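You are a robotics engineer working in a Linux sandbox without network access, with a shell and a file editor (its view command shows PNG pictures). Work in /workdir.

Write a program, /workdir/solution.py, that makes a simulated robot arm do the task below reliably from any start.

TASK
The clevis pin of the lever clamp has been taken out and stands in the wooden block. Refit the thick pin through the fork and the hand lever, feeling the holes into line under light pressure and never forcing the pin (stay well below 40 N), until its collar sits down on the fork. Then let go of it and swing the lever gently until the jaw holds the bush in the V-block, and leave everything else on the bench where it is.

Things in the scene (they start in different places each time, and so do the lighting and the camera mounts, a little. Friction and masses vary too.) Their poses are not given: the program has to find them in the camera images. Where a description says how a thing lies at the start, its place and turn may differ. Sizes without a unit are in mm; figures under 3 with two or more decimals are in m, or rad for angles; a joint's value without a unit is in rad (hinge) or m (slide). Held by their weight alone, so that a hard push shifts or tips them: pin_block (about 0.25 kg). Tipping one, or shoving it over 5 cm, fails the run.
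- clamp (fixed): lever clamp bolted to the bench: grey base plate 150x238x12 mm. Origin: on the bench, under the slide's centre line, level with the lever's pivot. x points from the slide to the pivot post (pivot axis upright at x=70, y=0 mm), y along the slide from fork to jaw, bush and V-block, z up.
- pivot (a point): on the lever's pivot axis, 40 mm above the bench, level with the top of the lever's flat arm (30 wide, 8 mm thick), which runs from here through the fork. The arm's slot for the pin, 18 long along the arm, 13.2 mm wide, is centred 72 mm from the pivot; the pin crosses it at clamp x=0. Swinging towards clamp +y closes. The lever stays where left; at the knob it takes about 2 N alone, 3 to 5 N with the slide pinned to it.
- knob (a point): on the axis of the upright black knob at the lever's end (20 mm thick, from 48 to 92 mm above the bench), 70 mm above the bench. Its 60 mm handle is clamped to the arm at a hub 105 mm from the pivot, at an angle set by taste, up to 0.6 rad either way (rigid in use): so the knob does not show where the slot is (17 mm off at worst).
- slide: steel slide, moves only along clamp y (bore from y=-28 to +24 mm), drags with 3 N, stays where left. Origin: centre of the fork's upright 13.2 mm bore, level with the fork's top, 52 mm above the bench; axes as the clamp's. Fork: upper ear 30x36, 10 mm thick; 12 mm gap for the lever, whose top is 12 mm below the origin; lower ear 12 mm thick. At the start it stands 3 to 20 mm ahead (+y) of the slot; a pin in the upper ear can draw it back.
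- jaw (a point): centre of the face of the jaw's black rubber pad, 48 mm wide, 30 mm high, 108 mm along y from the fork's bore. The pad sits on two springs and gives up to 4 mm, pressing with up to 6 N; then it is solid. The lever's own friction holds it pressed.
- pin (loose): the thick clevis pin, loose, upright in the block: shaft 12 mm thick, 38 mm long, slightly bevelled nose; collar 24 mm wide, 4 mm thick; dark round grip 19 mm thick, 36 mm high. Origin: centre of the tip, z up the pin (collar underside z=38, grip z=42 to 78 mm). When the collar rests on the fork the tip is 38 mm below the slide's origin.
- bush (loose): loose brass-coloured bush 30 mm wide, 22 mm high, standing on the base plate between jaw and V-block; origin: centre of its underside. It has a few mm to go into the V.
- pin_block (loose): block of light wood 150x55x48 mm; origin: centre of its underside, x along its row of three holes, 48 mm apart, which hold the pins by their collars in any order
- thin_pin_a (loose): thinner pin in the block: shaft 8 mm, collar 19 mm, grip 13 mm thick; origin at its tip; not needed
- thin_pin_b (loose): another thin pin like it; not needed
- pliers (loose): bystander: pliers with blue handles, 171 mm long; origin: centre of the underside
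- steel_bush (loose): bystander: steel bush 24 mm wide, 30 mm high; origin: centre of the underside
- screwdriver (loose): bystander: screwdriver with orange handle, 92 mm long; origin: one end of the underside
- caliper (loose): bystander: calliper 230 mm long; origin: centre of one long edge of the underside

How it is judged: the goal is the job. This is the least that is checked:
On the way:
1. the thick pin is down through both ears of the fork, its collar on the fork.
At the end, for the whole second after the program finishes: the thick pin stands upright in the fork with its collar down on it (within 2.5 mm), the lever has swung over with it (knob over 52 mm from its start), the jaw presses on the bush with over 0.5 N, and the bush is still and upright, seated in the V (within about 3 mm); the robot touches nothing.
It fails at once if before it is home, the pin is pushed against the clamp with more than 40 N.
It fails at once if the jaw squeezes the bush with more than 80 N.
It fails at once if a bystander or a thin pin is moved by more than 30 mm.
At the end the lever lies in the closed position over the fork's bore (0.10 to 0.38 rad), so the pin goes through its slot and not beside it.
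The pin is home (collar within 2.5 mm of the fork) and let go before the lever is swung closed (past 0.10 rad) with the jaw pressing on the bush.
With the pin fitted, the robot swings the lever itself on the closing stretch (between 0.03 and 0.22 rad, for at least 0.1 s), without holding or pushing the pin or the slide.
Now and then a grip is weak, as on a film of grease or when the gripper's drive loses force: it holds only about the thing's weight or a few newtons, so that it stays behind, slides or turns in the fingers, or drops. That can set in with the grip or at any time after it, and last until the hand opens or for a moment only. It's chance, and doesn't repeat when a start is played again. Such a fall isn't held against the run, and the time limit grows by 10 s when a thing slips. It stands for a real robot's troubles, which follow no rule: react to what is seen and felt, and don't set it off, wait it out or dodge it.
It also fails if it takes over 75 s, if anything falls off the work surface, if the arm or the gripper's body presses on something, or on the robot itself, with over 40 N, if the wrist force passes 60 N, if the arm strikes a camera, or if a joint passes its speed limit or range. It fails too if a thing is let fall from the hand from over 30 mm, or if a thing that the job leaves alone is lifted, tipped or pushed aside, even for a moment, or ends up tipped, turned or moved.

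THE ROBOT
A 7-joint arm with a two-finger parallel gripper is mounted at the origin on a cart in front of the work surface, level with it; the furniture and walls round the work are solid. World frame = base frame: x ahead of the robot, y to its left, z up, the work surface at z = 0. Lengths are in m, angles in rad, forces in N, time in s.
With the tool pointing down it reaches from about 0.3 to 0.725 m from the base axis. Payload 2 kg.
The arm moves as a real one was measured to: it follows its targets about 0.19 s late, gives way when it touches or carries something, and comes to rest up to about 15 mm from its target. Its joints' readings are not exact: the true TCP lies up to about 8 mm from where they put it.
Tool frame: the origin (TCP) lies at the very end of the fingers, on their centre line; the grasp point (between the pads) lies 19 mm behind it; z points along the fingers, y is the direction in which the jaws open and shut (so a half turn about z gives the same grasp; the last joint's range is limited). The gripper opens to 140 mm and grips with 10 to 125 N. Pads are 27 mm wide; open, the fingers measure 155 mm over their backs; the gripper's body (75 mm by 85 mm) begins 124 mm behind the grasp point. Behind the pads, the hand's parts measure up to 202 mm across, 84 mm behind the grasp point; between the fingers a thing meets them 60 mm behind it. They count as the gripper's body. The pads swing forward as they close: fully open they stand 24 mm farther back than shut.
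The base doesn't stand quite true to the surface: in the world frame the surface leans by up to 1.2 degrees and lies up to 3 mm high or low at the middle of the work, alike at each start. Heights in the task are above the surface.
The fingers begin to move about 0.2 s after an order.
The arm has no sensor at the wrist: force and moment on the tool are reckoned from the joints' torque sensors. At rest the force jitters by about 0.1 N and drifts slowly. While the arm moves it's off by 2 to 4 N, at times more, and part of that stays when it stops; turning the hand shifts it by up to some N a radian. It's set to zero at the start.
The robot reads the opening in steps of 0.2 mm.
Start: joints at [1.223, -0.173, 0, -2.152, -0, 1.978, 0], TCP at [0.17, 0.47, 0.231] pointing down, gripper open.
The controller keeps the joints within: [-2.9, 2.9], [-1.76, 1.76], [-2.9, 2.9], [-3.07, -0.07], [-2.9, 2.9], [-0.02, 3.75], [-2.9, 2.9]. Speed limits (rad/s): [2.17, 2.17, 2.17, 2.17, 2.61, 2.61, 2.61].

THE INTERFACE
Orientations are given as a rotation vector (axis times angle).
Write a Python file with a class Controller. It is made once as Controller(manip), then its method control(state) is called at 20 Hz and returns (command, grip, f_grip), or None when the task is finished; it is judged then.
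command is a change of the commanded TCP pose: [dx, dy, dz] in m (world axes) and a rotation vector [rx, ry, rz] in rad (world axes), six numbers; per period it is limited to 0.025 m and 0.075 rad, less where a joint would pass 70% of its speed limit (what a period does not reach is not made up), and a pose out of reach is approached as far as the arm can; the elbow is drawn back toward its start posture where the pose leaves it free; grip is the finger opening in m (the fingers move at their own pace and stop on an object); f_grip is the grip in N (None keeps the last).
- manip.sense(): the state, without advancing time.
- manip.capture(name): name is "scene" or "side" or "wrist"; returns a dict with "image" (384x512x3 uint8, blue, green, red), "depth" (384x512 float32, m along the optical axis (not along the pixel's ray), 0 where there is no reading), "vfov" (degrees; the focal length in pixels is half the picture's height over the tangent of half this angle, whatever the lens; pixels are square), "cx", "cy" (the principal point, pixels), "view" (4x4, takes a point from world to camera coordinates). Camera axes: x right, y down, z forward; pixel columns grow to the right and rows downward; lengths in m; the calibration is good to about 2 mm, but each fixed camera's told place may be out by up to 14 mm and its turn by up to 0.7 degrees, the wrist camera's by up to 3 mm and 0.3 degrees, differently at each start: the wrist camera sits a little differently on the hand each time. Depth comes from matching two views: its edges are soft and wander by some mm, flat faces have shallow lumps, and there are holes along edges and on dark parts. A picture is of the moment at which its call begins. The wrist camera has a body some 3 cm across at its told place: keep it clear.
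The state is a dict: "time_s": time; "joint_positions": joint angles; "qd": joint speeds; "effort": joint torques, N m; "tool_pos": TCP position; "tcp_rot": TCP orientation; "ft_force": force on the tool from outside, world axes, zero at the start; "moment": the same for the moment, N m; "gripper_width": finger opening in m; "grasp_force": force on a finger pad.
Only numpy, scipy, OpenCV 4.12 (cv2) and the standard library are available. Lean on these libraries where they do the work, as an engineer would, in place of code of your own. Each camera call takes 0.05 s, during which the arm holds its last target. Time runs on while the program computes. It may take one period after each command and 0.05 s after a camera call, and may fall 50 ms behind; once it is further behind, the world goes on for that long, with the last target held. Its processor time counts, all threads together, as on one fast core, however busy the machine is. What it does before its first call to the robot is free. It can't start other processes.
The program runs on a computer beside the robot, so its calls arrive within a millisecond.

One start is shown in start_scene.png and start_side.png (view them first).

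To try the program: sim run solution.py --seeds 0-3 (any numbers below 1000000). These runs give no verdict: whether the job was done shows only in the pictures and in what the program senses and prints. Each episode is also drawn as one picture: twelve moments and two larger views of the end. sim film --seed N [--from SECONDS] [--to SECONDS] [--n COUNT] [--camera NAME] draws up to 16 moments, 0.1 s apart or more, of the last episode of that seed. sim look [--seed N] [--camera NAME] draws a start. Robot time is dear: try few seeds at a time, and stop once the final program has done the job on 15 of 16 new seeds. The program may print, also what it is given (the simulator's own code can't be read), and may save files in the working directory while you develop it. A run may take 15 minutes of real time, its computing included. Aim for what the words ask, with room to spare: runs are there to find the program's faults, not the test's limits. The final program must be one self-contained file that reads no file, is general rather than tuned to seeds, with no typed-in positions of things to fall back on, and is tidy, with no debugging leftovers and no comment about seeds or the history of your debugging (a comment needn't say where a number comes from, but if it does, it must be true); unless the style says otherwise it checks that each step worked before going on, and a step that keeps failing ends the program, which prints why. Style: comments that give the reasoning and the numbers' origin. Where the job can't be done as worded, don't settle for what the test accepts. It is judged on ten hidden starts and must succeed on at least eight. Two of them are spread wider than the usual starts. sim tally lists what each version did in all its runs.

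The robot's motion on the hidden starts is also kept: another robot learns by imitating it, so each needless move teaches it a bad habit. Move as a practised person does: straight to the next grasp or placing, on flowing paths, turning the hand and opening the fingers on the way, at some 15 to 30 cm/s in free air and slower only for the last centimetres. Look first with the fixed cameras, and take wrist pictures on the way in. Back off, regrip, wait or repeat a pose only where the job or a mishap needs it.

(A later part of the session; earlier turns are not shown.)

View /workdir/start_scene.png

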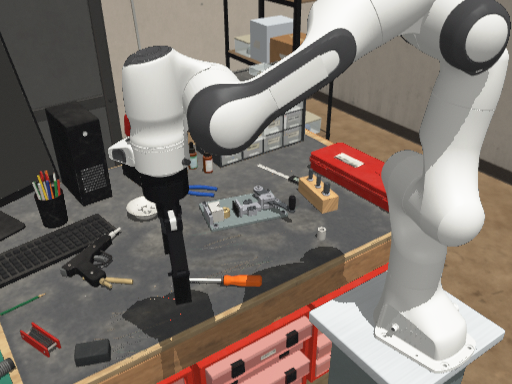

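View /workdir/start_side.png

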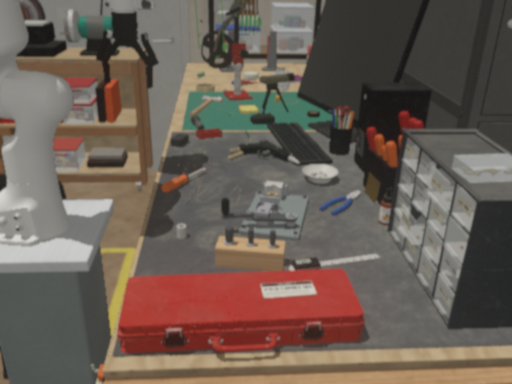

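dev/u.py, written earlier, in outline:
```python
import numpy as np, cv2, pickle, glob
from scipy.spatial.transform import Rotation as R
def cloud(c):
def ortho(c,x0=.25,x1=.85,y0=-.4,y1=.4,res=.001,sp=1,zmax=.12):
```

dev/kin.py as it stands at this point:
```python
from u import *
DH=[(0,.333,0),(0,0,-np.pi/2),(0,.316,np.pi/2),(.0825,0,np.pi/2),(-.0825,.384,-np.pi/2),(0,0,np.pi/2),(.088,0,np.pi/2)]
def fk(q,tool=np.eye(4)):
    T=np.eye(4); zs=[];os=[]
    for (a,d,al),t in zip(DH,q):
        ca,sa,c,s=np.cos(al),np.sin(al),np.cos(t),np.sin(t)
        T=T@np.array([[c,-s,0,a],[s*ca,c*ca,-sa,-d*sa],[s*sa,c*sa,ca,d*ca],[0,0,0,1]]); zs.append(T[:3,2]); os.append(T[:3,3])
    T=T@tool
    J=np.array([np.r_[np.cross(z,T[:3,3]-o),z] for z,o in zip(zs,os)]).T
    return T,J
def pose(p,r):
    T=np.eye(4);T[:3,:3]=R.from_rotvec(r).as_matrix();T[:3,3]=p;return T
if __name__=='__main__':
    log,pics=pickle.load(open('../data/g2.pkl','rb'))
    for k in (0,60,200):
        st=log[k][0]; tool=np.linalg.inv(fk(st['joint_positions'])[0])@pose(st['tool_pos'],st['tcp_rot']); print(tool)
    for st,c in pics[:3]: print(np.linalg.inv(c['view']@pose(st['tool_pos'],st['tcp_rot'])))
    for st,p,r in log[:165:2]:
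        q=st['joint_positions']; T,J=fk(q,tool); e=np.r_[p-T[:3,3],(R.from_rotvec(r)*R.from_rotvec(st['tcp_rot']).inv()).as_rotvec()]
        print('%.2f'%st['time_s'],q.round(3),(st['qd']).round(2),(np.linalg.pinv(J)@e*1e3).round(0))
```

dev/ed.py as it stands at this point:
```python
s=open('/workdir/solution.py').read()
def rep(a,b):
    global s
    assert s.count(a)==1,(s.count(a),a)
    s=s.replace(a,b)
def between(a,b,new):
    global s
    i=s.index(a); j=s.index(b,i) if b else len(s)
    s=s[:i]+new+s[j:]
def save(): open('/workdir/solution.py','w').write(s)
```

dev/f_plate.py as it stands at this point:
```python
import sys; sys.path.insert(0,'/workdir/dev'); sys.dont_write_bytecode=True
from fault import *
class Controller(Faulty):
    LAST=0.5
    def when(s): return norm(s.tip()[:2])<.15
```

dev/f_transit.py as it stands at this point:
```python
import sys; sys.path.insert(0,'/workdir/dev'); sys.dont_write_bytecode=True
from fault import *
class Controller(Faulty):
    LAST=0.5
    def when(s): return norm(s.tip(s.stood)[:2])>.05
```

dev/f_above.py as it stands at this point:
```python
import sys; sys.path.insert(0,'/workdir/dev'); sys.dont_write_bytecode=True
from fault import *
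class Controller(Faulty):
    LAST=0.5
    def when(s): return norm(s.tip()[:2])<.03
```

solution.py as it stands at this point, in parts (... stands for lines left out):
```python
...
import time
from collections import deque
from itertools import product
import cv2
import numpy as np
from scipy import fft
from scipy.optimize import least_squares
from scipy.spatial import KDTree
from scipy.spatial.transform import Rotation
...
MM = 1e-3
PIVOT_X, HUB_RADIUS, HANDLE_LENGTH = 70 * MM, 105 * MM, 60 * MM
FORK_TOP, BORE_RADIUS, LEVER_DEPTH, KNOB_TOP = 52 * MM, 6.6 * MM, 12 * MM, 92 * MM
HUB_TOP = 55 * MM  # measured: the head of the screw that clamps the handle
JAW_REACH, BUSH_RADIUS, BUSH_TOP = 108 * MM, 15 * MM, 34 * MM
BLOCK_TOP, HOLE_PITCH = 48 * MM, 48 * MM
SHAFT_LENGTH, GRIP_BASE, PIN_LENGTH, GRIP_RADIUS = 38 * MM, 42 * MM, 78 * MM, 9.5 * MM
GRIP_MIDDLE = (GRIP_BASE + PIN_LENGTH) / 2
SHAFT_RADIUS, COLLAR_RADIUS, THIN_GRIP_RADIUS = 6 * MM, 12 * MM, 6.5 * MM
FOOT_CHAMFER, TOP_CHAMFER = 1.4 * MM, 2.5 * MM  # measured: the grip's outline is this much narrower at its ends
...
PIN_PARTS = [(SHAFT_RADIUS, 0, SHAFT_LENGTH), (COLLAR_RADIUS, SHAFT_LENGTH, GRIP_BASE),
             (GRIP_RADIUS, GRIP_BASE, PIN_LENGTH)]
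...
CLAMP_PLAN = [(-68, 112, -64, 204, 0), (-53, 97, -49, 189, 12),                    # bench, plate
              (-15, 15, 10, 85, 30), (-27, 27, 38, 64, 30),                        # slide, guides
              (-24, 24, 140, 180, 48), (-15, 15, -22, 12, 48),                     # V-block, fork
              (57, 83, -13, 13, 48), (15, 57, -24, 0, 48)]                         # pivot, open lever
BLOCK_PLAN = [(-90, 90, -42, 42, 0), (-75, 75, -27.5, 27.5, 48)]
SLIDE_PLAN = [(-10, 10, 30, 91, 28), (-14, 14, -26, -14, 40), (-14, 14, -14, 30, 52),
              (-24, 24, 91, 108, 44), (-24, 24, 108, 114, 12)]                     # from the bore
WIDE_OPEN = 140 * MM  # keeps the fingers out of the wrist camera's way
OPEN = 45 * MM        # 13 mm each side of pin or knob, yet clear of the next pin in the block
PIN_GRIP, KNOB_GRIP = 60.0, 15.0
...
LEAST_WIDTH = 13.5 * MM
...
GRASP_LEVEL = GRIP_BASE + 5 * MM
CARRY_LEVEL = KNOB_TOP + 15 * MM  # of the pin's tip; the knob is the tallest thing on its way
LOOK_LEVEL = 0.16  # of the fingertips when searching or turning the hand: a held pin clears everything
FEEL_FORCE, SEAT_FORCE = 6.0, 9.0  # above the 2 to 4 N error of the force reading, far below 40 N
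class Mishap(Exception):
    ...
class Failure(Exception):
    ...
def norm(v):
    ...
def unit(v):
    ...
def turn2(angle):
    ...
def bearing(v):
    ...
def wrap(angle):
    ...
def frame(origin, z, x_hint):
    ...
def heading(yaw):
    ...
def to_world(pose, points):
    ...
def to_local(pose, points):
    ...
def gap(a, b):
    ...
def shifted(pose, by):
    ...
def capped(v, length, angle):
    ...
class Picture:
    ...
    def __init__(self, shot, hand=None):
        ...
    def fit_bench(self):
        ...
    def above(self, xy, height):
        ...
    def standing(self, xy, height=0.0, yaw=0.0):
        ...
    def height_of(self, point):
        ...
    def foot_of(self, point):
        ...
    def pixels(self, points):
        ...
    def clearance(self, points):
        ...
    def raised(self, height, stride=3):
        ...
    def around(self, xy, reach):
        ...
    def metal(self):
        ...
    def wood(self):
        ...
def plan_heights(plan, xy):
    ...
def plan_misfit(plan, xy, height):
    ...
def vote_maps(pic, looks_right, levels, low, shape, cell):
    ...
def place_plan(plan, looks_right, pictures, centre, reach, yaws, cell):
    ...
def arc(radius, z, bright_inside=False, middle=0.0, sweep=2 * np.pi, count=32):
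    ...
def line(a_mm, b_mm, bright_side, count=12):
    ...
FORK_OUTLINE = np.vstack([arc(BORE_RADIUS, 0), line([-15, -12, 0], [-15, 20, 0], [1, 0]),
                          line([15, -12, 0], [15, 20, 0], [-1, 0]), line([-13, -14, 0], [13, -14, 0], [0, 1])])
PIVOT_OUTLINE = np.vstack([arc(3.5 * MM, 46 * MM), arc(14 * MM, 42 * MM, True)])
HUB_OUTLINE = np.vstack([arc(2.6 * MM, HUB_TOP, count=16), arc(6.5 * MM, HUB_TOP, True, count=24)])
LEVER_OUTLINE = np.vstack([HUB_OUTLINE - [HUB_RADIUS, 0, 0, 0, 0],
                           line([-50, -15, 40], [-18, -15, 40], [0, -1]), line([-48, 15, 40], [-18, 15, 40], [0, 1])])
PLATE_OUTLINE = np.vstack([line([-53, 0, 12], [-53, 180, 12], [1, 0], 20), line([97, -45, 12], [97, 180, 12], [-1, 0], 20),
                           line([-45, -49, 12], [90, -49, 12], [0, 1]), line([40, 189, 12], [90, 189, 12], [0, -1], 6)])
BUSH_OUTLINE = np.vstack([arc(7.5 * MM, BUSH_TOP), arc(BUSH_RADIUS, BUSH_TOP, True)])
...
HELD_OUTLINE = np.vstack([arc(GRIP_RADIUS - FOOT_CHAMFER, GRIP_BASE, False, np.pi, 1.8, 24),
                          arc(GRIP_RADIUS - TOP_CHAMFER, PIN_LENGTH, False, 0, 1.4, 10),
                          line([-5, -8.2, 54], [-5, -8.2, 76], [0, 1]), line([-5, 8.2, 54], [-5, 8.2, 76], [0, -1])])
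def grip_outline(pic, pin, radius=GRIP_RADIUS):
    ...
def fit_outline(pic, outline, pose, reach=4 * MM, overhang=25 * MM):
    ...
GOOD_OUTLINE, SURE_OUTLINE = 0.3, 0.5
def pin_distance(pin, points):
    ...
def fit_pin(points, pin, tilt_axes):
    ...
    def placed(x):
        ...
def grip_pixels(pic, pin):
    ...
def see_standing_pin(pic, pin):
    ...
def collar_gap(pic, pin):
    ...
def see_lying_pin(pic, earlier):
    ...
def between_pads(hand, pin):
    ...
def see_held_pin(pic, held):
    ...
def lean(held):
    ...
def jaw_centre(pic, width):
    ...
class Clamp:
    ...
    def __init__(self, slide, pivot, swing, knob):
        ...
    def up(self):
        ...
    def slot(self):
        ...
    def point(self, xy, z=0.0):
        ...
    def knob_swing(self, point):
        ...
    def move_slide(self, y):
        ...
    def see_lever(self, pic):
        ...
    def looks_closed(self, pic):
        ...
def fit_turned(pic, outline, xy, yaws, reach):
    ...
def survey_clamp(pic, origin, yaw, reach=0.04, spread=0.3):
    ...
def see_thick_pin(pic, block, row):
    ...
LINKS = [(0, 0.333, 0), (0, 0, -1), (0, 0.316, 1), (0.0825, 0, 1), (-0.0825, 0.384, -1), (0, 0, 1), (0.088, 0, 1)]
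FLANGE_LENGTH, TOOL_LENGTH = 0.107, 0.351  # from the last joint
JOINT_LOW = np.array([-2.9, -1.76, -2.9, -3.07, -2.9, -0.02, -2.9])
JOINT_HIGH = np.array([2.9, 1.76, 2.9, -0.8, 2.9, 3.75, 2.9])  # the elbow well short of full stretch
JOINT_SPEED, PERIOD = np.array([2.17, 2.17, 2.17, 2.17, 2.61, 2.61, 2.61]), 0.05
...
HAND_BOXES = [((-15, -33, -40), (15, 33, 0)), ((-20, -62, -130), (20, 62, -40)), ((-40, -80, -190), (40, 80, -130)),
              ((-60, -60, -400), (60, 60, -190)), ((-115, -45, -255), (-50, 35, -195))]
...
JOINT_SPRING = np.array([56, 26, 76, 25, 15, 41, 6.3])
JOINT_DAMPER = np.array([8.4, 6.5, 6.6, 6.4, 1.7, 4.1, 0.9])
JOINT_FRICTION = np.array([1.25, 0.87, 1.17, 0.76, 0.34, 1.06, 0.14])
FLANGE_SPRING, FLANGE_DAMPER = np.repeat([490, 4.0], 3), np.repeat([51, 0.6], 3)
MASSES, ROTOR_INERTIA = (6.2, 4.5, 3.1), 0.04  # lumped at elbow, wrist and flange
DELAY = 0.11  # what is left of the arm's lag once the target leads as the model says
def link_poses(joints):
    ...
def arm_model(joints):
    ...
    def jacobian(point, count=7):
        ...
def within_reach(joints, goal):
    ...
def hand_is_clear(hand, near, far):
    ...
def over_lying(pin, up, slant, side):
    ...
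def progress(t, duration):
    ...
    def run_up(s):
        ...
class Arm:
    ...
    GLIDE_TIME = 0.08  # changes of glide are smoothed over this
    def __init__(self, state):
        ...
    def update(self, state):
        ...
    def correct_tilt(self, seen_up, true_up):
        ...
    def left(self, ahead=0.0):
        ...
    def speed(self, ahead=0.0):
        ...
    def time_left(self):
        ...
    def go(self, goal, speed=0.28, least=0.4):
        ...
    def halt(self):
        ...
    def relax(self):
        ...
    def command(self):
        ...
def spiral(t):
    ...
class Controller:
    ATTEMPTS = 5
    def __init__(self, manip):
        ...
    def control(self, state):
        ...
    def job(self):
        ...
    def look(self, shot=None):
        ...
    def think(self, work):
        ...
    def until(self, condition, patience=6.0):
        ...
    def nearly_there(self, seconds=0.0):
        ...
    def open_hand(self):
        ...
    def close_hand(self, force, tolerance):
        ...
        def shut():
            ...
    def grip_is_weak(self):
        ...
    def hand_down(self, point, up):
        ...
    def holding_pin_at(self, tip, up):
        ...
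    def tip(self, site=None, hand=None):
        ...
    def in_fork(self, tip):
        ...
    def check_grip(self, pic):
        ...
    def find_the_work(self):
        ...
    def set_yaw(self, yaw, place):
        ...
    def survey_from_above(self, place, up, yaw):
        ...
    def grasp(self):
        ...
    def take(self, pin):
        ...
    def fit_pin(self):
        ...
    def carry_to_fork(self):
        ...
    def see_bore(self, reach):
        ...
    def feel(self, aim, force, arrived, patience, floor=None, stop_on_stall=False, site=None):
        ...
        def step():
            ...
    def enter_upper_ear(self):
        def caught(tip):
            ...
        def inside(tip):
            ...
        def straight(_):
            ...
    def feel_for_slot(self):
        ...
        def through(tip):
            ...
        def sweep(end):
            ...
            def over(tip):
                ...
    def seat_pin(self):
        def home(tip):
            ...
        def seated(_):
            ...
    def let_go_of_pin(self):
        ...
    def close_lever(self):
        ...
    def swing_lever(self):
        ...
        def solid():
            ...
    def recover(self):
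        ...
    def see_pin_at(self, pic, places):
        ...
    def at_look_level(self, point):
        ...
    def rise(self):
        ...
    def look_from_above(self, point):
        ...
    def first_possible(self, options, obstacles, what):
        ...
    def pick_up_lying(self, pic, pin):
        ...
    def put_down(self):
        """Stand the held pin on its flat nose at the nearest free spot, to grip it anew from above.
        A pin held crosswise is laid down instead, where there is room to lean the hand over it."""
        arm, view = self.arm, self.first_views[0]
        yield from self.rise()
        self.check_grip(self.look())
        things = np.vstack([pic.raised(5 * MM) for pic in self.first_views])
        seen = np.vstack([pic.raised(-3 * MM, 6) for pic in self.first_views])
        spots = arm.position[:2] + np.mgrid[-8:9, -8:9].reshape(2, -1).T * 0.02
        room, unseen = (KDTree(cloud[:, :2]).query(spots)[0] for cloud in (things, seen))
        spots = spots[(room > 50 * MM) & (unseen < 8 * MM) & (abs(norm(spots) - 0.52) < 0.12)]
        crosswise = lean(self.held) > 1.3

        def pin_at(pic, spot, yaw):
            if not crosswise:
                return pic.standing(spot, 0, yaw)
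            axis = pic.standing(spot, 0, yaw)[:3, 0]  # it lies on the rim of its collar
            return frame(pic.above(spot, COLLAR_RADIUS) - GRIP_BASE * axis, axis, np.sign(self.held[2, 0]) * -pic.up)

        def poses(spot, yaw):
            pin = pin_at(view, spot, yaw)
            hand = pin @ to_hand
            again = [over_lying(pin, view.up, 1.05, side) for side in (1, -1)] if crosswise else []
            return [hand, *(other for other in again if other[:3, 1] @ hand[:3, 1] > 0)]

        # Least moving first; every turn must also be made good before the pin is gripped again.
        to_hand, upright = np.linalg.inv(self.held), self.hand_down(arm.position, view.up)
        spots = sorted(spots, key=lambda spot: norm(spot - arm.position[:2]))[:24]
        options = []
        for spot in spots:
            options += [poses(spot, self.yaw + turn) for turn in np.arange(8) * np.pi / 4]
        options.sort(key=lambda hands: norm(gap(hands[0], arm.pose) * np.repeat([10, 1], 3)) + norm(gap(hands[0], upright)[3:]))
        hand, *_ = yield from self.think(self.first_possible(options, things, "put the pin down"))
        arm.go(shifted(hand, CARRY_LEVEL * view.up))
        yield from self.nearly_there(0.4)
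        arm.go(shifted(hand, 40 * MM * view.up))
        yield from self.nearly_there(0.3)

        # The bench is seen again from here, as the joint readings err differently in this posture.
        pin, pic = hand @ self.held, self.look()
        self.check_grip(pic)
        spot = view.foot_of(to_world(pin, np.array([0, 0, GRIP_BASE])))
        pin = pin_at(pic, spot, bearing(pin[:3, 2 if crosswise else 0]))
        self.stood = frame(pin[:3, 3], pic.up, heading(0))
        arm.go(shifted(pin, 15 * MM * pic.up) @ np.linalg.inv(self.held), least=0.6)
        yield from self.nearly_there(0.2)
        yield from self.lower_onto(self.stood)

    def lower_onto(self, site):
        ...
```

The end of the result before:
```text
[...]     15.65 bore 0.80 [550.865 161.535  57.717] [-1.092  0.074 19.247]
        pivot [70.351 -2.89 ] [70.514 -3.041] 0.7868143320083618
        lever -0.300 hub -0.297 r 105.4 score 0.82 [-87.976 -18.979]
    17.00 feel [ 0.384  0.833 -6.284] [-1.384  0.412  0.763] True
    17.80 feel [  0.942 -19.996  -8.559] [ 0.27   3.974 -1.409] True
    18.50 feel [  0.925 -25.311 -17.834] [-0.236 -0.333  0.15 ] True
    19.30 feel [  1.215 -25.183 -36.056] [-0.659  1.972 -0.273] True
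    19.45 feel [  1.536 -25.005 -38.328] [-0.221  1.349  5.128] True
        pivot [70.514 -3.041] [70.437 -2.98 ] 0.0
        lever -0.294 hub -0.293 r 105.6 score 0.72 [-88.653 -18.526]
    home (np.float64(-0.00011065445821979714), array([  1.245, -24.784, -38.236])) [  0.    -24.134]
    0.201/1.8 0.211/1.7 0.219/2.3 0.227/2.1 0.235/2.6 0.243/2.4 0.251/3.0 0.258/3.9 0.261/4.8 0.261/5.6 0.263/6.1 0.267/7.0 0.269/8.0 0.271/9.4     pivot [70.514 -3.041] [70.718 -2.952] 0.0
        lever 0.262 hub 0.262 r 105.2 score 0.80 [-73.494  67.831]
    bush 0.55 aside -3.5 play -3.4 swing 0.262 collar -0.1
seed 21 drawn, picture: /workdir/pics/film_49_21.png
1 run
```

```bash
cd /workdir/dev; cat > t21.py <<'E'
from u import *
import sys; sys.path.insert(0,'..')
import solution
from solution import *
from kin import pose
S,P=load('5abf'); st,a=S[-1]
class M:
    def sense(s): return st
    def capture(s,n): return P[-1][2]
c=Controller(M()); c.held=[a['held'] for s,a in S if a['held'] is not None][-1]
c.fixed_views=[Picture(p[2]) for p in P[:2]]; c.first_views=[Picture(p[2],pose(p[1]['tool_pos'],p[1]['tcp_rot'])) for p in P[2:4]]
c.yaw=0.2; c.rise=lambda:iter(())
print(st['joint_positions'],st['tool_pos'],c.held,lean(c.held))
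def fp(options,obst,what):
    far = np.vstack([pic.raised(30 * MM, 2) for pic in c.fixed_views]); print(len(options))
    for hs in options[:40]: print(hs[0][:3,3].round(3),hs[0][:3,2].round(2),[(bool(hand_is_clear(h,obst,far)),within_reach(c.arm.joints,h),within_reach(c.arm.joints,shifted(h,np.array([0,0,.1])))) for h in hs])
    sys.exit()
c.first_possible=fp
for _ in c.put_down(): pass
E
python t21.py
```

```text
[-0.2006  0.2295 -0.0084 -1.9093  0.078   2.2761 -0.5264] [ 0.6449 -0.1202  0.1499] [[-0.2369  0.      0.9715 -0.0496]
 [ 0.     -1.      0.      0.0021]
 [ 0.9715  0.      0.2369 -0.0153]
 [ 0.      0.      0.      1.    ]] 1.8099584706118814
13.15 MOVED [-50.2064   2.4055  -9.9356] 0.9953078967940953
0
```

```bash
cd /workdir/dev; cat > e.py <<'E'
from ed import *
between('''        spots = arm.position[:2] + np.mgrid''','''        crosswise = lean''','''        spots = arm.position[:2] + np.mgrid[-15:16, -15:16].reshape(2, -1).T * 0.02
        spots = spots[abs(norm(spots) - 0.51) < 0.14]
        room, unseen = (KDTree(cloud[:, :2]).query(spots)[0] for cloud in (things, seen))
        spots = spots[(room > 50 * MM) & (unseen < 8 * MM)]
''')
rep("[:24]","[:60:2]")
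save()
E
python e.py; python t21.py | head -20; cd ..;  (sim run dev/f_plate.py --seeds 24,25 > o1 & sim run dev/f_transit.py --seeds 26 > o2 & sim run dev/f_above.py --seeds 27 > o3; wait); cat o1 o2 o3 | grep -v '^        '
```

```text
[-0.2006  0.2295 -0.0084 -1.9093  0.078   2.2761 -0.5264] [ 0.6449 -0.1202  0.1499] [[-0.2369  0.      0.9715 -0.0496]
 [ 0.     -1.      0.      0.0021]
 [ 0.9715  0.      0.2369 -0.0153]
 [ 0.      0.      0.      1.    ]] 1.8099584706118814
13.15 MOVED [-50.2064   2.4055  -9.9356] 0.9953078967940953
240
[ 0.453 -0.056  0.014] [ 0.09  0.   -1.  ] [(False, True, True), (False, True, True)]
[0.473 0.024 0.012] [ 0.09  0.   -1.  ] [(False, True, True), (False, True, True)]
[ 0.433 -0.036  0.013] [ 0.09  0.   -1.  ] [(True, True, True), (False, True, True)]
[ 0.433 -0.016  0.013] [ 0.09  0.   -1.  ] [(True, True, True), (False, True, True)]
[0.453 0.024 0.012] [ 0.09  0.   -1.  ] [(True, True, True), (False, True, True)]
[0.433 0.004 0.013] [ 0.09  0.   -1.  ] [(True, True, True), (False, True, True)]
[0.473 0.064 0.011] [ 0.09  0.   -1.  ] [(True, True, True), (True, True, True)]
[0.493 0.084 0.011] [ 0.09  0.   -1.  ] [(True, True, True), (True, True, True)]
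[0.433 0.024 0.012] [ 0.09  0.   -1.  ] [(True, True, True), (False, True, True)]
[0.413 0.004 0.013] [ 0.09  0.   -1.  ] [(True, True, True), (False, True, True)]
[ 0.413 -0.256  0.018] [ 0.09  0.   -1.  ] [(True, True, True), (True, True, True)]
[0.473 0.084 0.011] [ 0.09  0.   -1.  ] [(True, True, True), (True, True, True)]
[0.433 0.044 0.012] [ 0.09  0.   -1.  ] [(True, True, True), (True, True, True)]
[ 0.393 -0.016  0.013] [ 0.09  0.   -1.  ] [(True, True, True), (True, True, True)]
seed 24: ran (11.15 s)
  peaks (forces smoothed over 0.04 s; joint_speed as a share of its limit): {'wrist_N': 3.46, 'joint_speed': 0.24}
  printed:
    /workdir/data/run_229367_ecc0.pkl
    coarse 0.5143652 [0.582 0.026] -0.021592653589795674 0.9064551 [ 0.478 -0.134] -0.2288656676045765
    survey 1.04 0.55 0.90 0.88 0.75 [ 0.591 -0.001] yaw 0.001 rough -0.283 swing -0.288 [0.07  0.003] 175
    clamp [ 0.591 -0.005  0.056] [ 0.    -0.018] [-0.093 -0.026] [ 0.014  0.002 -0.   ]
    hole 0.41 0.96 [0.002 0.002]
    hole 1.03 0.50 [-0.     0.001]
    hole 0.62 1.10 [0.004 0.001]
    pin [ 0.478 -0.152  0.015] 0.00992795454880133 [ 0.    -0.001  0.   ]
    5.10 held [ 0.916  1.593 46.499] 0.0004078970466967046 [-0.516  0.931 46.485]
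    FAULT 6.2 [ -90.039 -119.811   53.39 ]
    At 6.6 s: the pin is not to be seen in the fingers
    lying 798 637 150.50914478655366 [ 0.561 -0.14   0.02 ] [ 0.906  0.415 -0.077]
    lying 798 533 151.8902354282368 [ 0.554 -0.141  0.02 ] [ 0.915  0.399 -0.067]
    lying 798 365 155.42036576531675 [ 0.636 -0.103  0.019] [-0.865 -0.5   -0.034]
    lying 798 376 154.05243012935918 [ 0.652 -0.094  0.02 ] [-0.877 -0.472 -0.087]
    lying 750 635 163.93463181521977 [ 0.56  -0.139  0.019] [ 0.912  0.402 -0.084]
    lying 750 537 166.22477757540554 [ 0.553 -0.143  0.019] [ 0.911  0.404 -0.082]
    lying 750 371 176.95880424579502 [ 0.633 -0.107  0.019] [-0.929 -0.363 -0.077]
    lying 750 341 173.98010292719104 [ 0.65 -0.1   0.02] [-0.914 -0.393 -0.098]
    Stopped: there is no room to grip the fallen pin
seed 25: ran (34.55 s)
  peaks (forces smoothed over 0.04 s; joint_speed as a share of its limit): {'wrist_N': 10.7, 'joint_speed': 0.57}
  printed:
    /workdir/data/run_229367_ba25.pkl
    coarse 0.3052112 [0.501 0.126] -0.1515926535897956 0.4906718 [ 0.59 -0.11] 0.4794010698838115
    survey 1.08 0.62 0.88 0.85 0.78 [0.511 0.111] yaw -0.088 rough -0.197 swing -0.189 [0.07  0.007] 198
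    clamp [0.512 0.104 0.058] [ 0.    -0.007] [-0.084 -0.049] [ 0.02   0.007 -0.   ]
    hole 0.39 0.96 [-0.001 -0.003]
    hole 0.85 0.40 [ 0.001 -0.   ]
    hole 0.41 1.00 [ 0.001 -0.004]
    pin [ 0.589 -0.122  0.015] 0.009694685672063668 [ 0.    -0.001 -0.   ]
    5.00 held [ 1.259  1.271 45.787] 0.0008264735671834165 [-0.141  1.418 46.148]
    FAULT 6.35 [  57.733 -129.883   55.139]
    At 6.7 s: the pin is not to be seen in the fingers
    lying 848 705 164.16160803507805 [ 0.513 -0.082  0.021] [ 0.056  0.996 -0.069]
    lying 848 604 163.4392830493883 [ 0.513 -0.088  0.021] [ 0.053  0.996 -0.068]
    lying 848 378 149.22417451026112 [0.516 0.003 0.021] [ 0.023 -0.998 -0.06 ]
    lying 848 392 152.22383942686432 [0.52  0.018 0.022] [-0.074 -0.992 -0.099]
    lying again 945 288.2734248509614 [0.004 0.004 0.    0.016 0.001 0.021]
    12.80 held [-41.111   0.414  42.305] 0.7395365262357597 [-41.255   1.656  41.914]
    18.65 feel [0.849 1.045 0.405] [-0.462 -1.173  3.518] False
    pin [ 0.526 -0.023  0.006] -0.00015991900045805765 [ 0.    -0.001 -0.   ]
    23.55 held [ 0.472  1.207 46.878] 0.00014627537363397675 [-0.415 -0.007 46.796]
    24.70 bore 0.84 [509.782 104.806  58.684] [  8.825 -42.724  50.969]
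    25.20 bore 0.90 [509.84  105.379  58.543] [-0.196  0.199 37.754]
    25.45 bore 0.93 [509.873 105.681  58.5  ] [ 0.21  -0.351 20.926]
    26.75 feel [ 0.29   0.61  -7.122] [-0.64   0.511  0.311] True
    27.05 feel [  1.019  -3.429 -10.163] [0.376 3.669 0.028] True
    27.95 feel [  0.355  -7.024 -18.976] [-0.404  1.706  0.85 ] True
    28.75 feel [  0.505  -6.636 -35.839] [ 0.597  1.719 -0.228] True
    28.85 feel [  0.711  -6.496 -38.756] [-1.691  1.394  8.144] True
    home (np.float64(-0.00033741567621863033), array([  1.009,  -6.159, -38.718])) [ 0.    -5.973]
    0.213/1.5 0.226/2.5 0.236/2.8 0.242/2.8 0.247/2.8 0.253/2.6 0.261/3.3 0.267/5.0 0.268/6.6 0.268/7.3     pivot [69.79   8.182] [69.062  6.314] 0.8196172714233398
    bush 0.42 aside -1.4 play -6.0 swing 0.259 collar -0.2
seed 24 drawn, picture: /workdir/pics/film_53_24.png
seed 25 drawn, picture: /workdir/pics/film_53_25.png
2 run
seed 26: ran (19.52 s, 0.07 s of it while the program computed)
  peaks (forces smoothed over 0.04 s; joint_speed as a share of its limit): {'wrist_N': 3.63, 'joint_speed': 0.39}
  printed:
    /workdir/data/run_229369_3286.pkl
    coarse 0.52453053 [0.578 0.071] 0.14559366167474994 0.7604845 [ 0.574 -0.211] -0.1173295105775919
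    survey 1.10 0.43 0.54 0.46 0.51 [0.587 0.051] yaw 0.123 rough -0.290 swing -0.249 [0.07  0.008] 245
    clamp [0.588 0.044 0.057] [ 0.   -0.01] [-0.091 -0.035] [ 0.022  0.007 -0.   ]
    hole 0.32 0.52 [0.001 0.002]
    hole 0.32 0.49 [-0.     0.002]
    hole 0.59 0.80 [ 0.005 -0.005]
    hole 0.30 0.55 [0.    0.003]
    hole 0.32 0.55 [-0.001  0.003]
    hole 0.50 0.45 [ 0.001 -0.003]
    pin [ 0.628 -0.215  0.015] 0.009777390255446486 [-0.  0.  0.]
    5.57 held [ 0.13  -0.089 44.965] 0.0020504843403356034 [-1.26  -0.726 45.455]
    FAULT 6.7667 [   6.424 -206.147   54.137]
    At 7.4 s: the pin is not to be seen in the fingers
    lying 757 623 184.85263117186355 [ 0.603 -0.065  0.01 ] [-0.165  0.956  0.242]
    lying 757 524 183.42711974435207 [ 0.604 -0.07   0.008] [-0.169  0.955  0.245]
    lying 757 338 160.07836576948665 [0.586 0.019 0.04 ] [ 0.242 -0.883 -0.402]
    lying 757 372 163.7241462272753 [0.585 0.03  0.044] [ 0.183 -0.883 -0.432]
    lying 779 653 181.17292820233166 [ 0.603 -0.065  0.011] [-0.161  0.959  0.233]
    lying 779 565 180.79992900903633 [ 0.604 -0.069  0.01 ] [-0.164  0.958  0.234]
    lying 779 369 165.81098571678723 [0.589 0.017 0.039] [ 0.151 -0.909 -0.388]
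    lying 779 373 168.3747712600306 [0.587 0.029 0.043] [ 0.159 -0.899 -0.408]
    lying again 1069 283.0846323835473 [-0.004  0.004 -0.     0.014  0.     0.008]
    14.52 held [-41.738  -0.092  15.828] 0.9270888559878921 [-53.088   0.567  19.853]
    15.27 MOVED [-43.79    0.037  19.241] 0.9270888559878921
    Stopped: there is no room to put the pin down
seed 26 drawn, picture: /workdir/pics/film_54_26.png
1 run
seed 27: ran (19.89 s, 0.09 s of it while the program computed)
  peaks (forces smoothed over 0.04 s; joint_speed as a share of its limit): {'wrist_N': 12.45, 'joint_speed': 0.37}
  printed:
    /workdir/data/run_229368_cd20.pkl
    coarse 0.6143034 [ 0.589 -0.01 ] -0.15159265358979557 1.0072589 [ 0.502 -0.174] 0.16800343421028435
    survey 1.03 0.57 0.81 0.87 0.76 [ 0.597 -0.021] yaw -0.118 rough -0.284 swing -0.279 [0.07  0.003] 231
    clamp [ 0.598 -0.024  0.056] [ 0.    -0.017] [-0.085 -0.056] [ 0.016  0.003 -0.   ]
    hole 0.39 0.96 [-0.003 -0.002]
    hole 0.40 0.94 [-0.004  0.001]
    hole 0.91 0.46 [0.    0.001]
    pin [ 0.549 -0.18   0.014] 0.00978512808560929 [-0.001  0.003  0.   ]
    5.35 held [ 0.033 -2.825 46.735] 0.0019806777346691225 [-1.094 -2.812 46.781]
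    6.75 bore 0.65 [594.878 -24.266  56.294] [ -7.757 -38.18   53.862]
    FAULT 6.85 [ -1.284 -17.684  50.908]
    At 7.3 s: the pin is not to be seen in the fingers
    pin [ 0.595 -0.016  0.043] 0.03910764314044069 [-0.001  0.002  0.   ]
    8.99 held [-2.726 -2.711 46.091] 0.040289977800684086 [-1.047 -4.727 46.299]
    9.54 MOVED [-1.812 -2.677 46.482] 0.04028997780068408
    9.84 feel [  0.271 -18.742 -11.07 ] [-1.063  5.029  0.912] True
    10.64 feel [  0.285 -23.123 -13.11 ] [-3.911  3.68   4.436] False
    11.69 feel [  0.351 -24.526 -13.201] [-3.997 10.799  8.343] True
    13.09 feel [  0.104 -20.358 -19.705] [-0.453 -0.824  1.351] True
    13.64 MOVED [ 0.05  -2.694 46.379] -0.001273310137261387
    13.84 feel [  2.116 -20.007 -35.397] [1.007 4.824 0.251] True
    13.99 feel [  2.37  -19.963 -38.43 ] [0.379 5.294 5.375] True
    home (np.float64(-0.00018632233857377584), array([  1.743, -21.697, -38.58 ])) [  0.    -22.089]
    0.209/-0.3 0.220/0.2 0.227/-0.2 0.232/-0.0 0.237/0.4 0.243/1.2 0.246/2.1 0.247/3.3 0.248/4.7 0.251/5.9 0.253/7.1     pivot [70.528 -0.795] [72.64  -1.826] 0.8642773032188416
    bush 0.53 aside -2.0 play -5.7 swing 0.258 collar -0.3
seed 27 drawn, picture: /workdir/pics/film_55_27.png
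1 run
```

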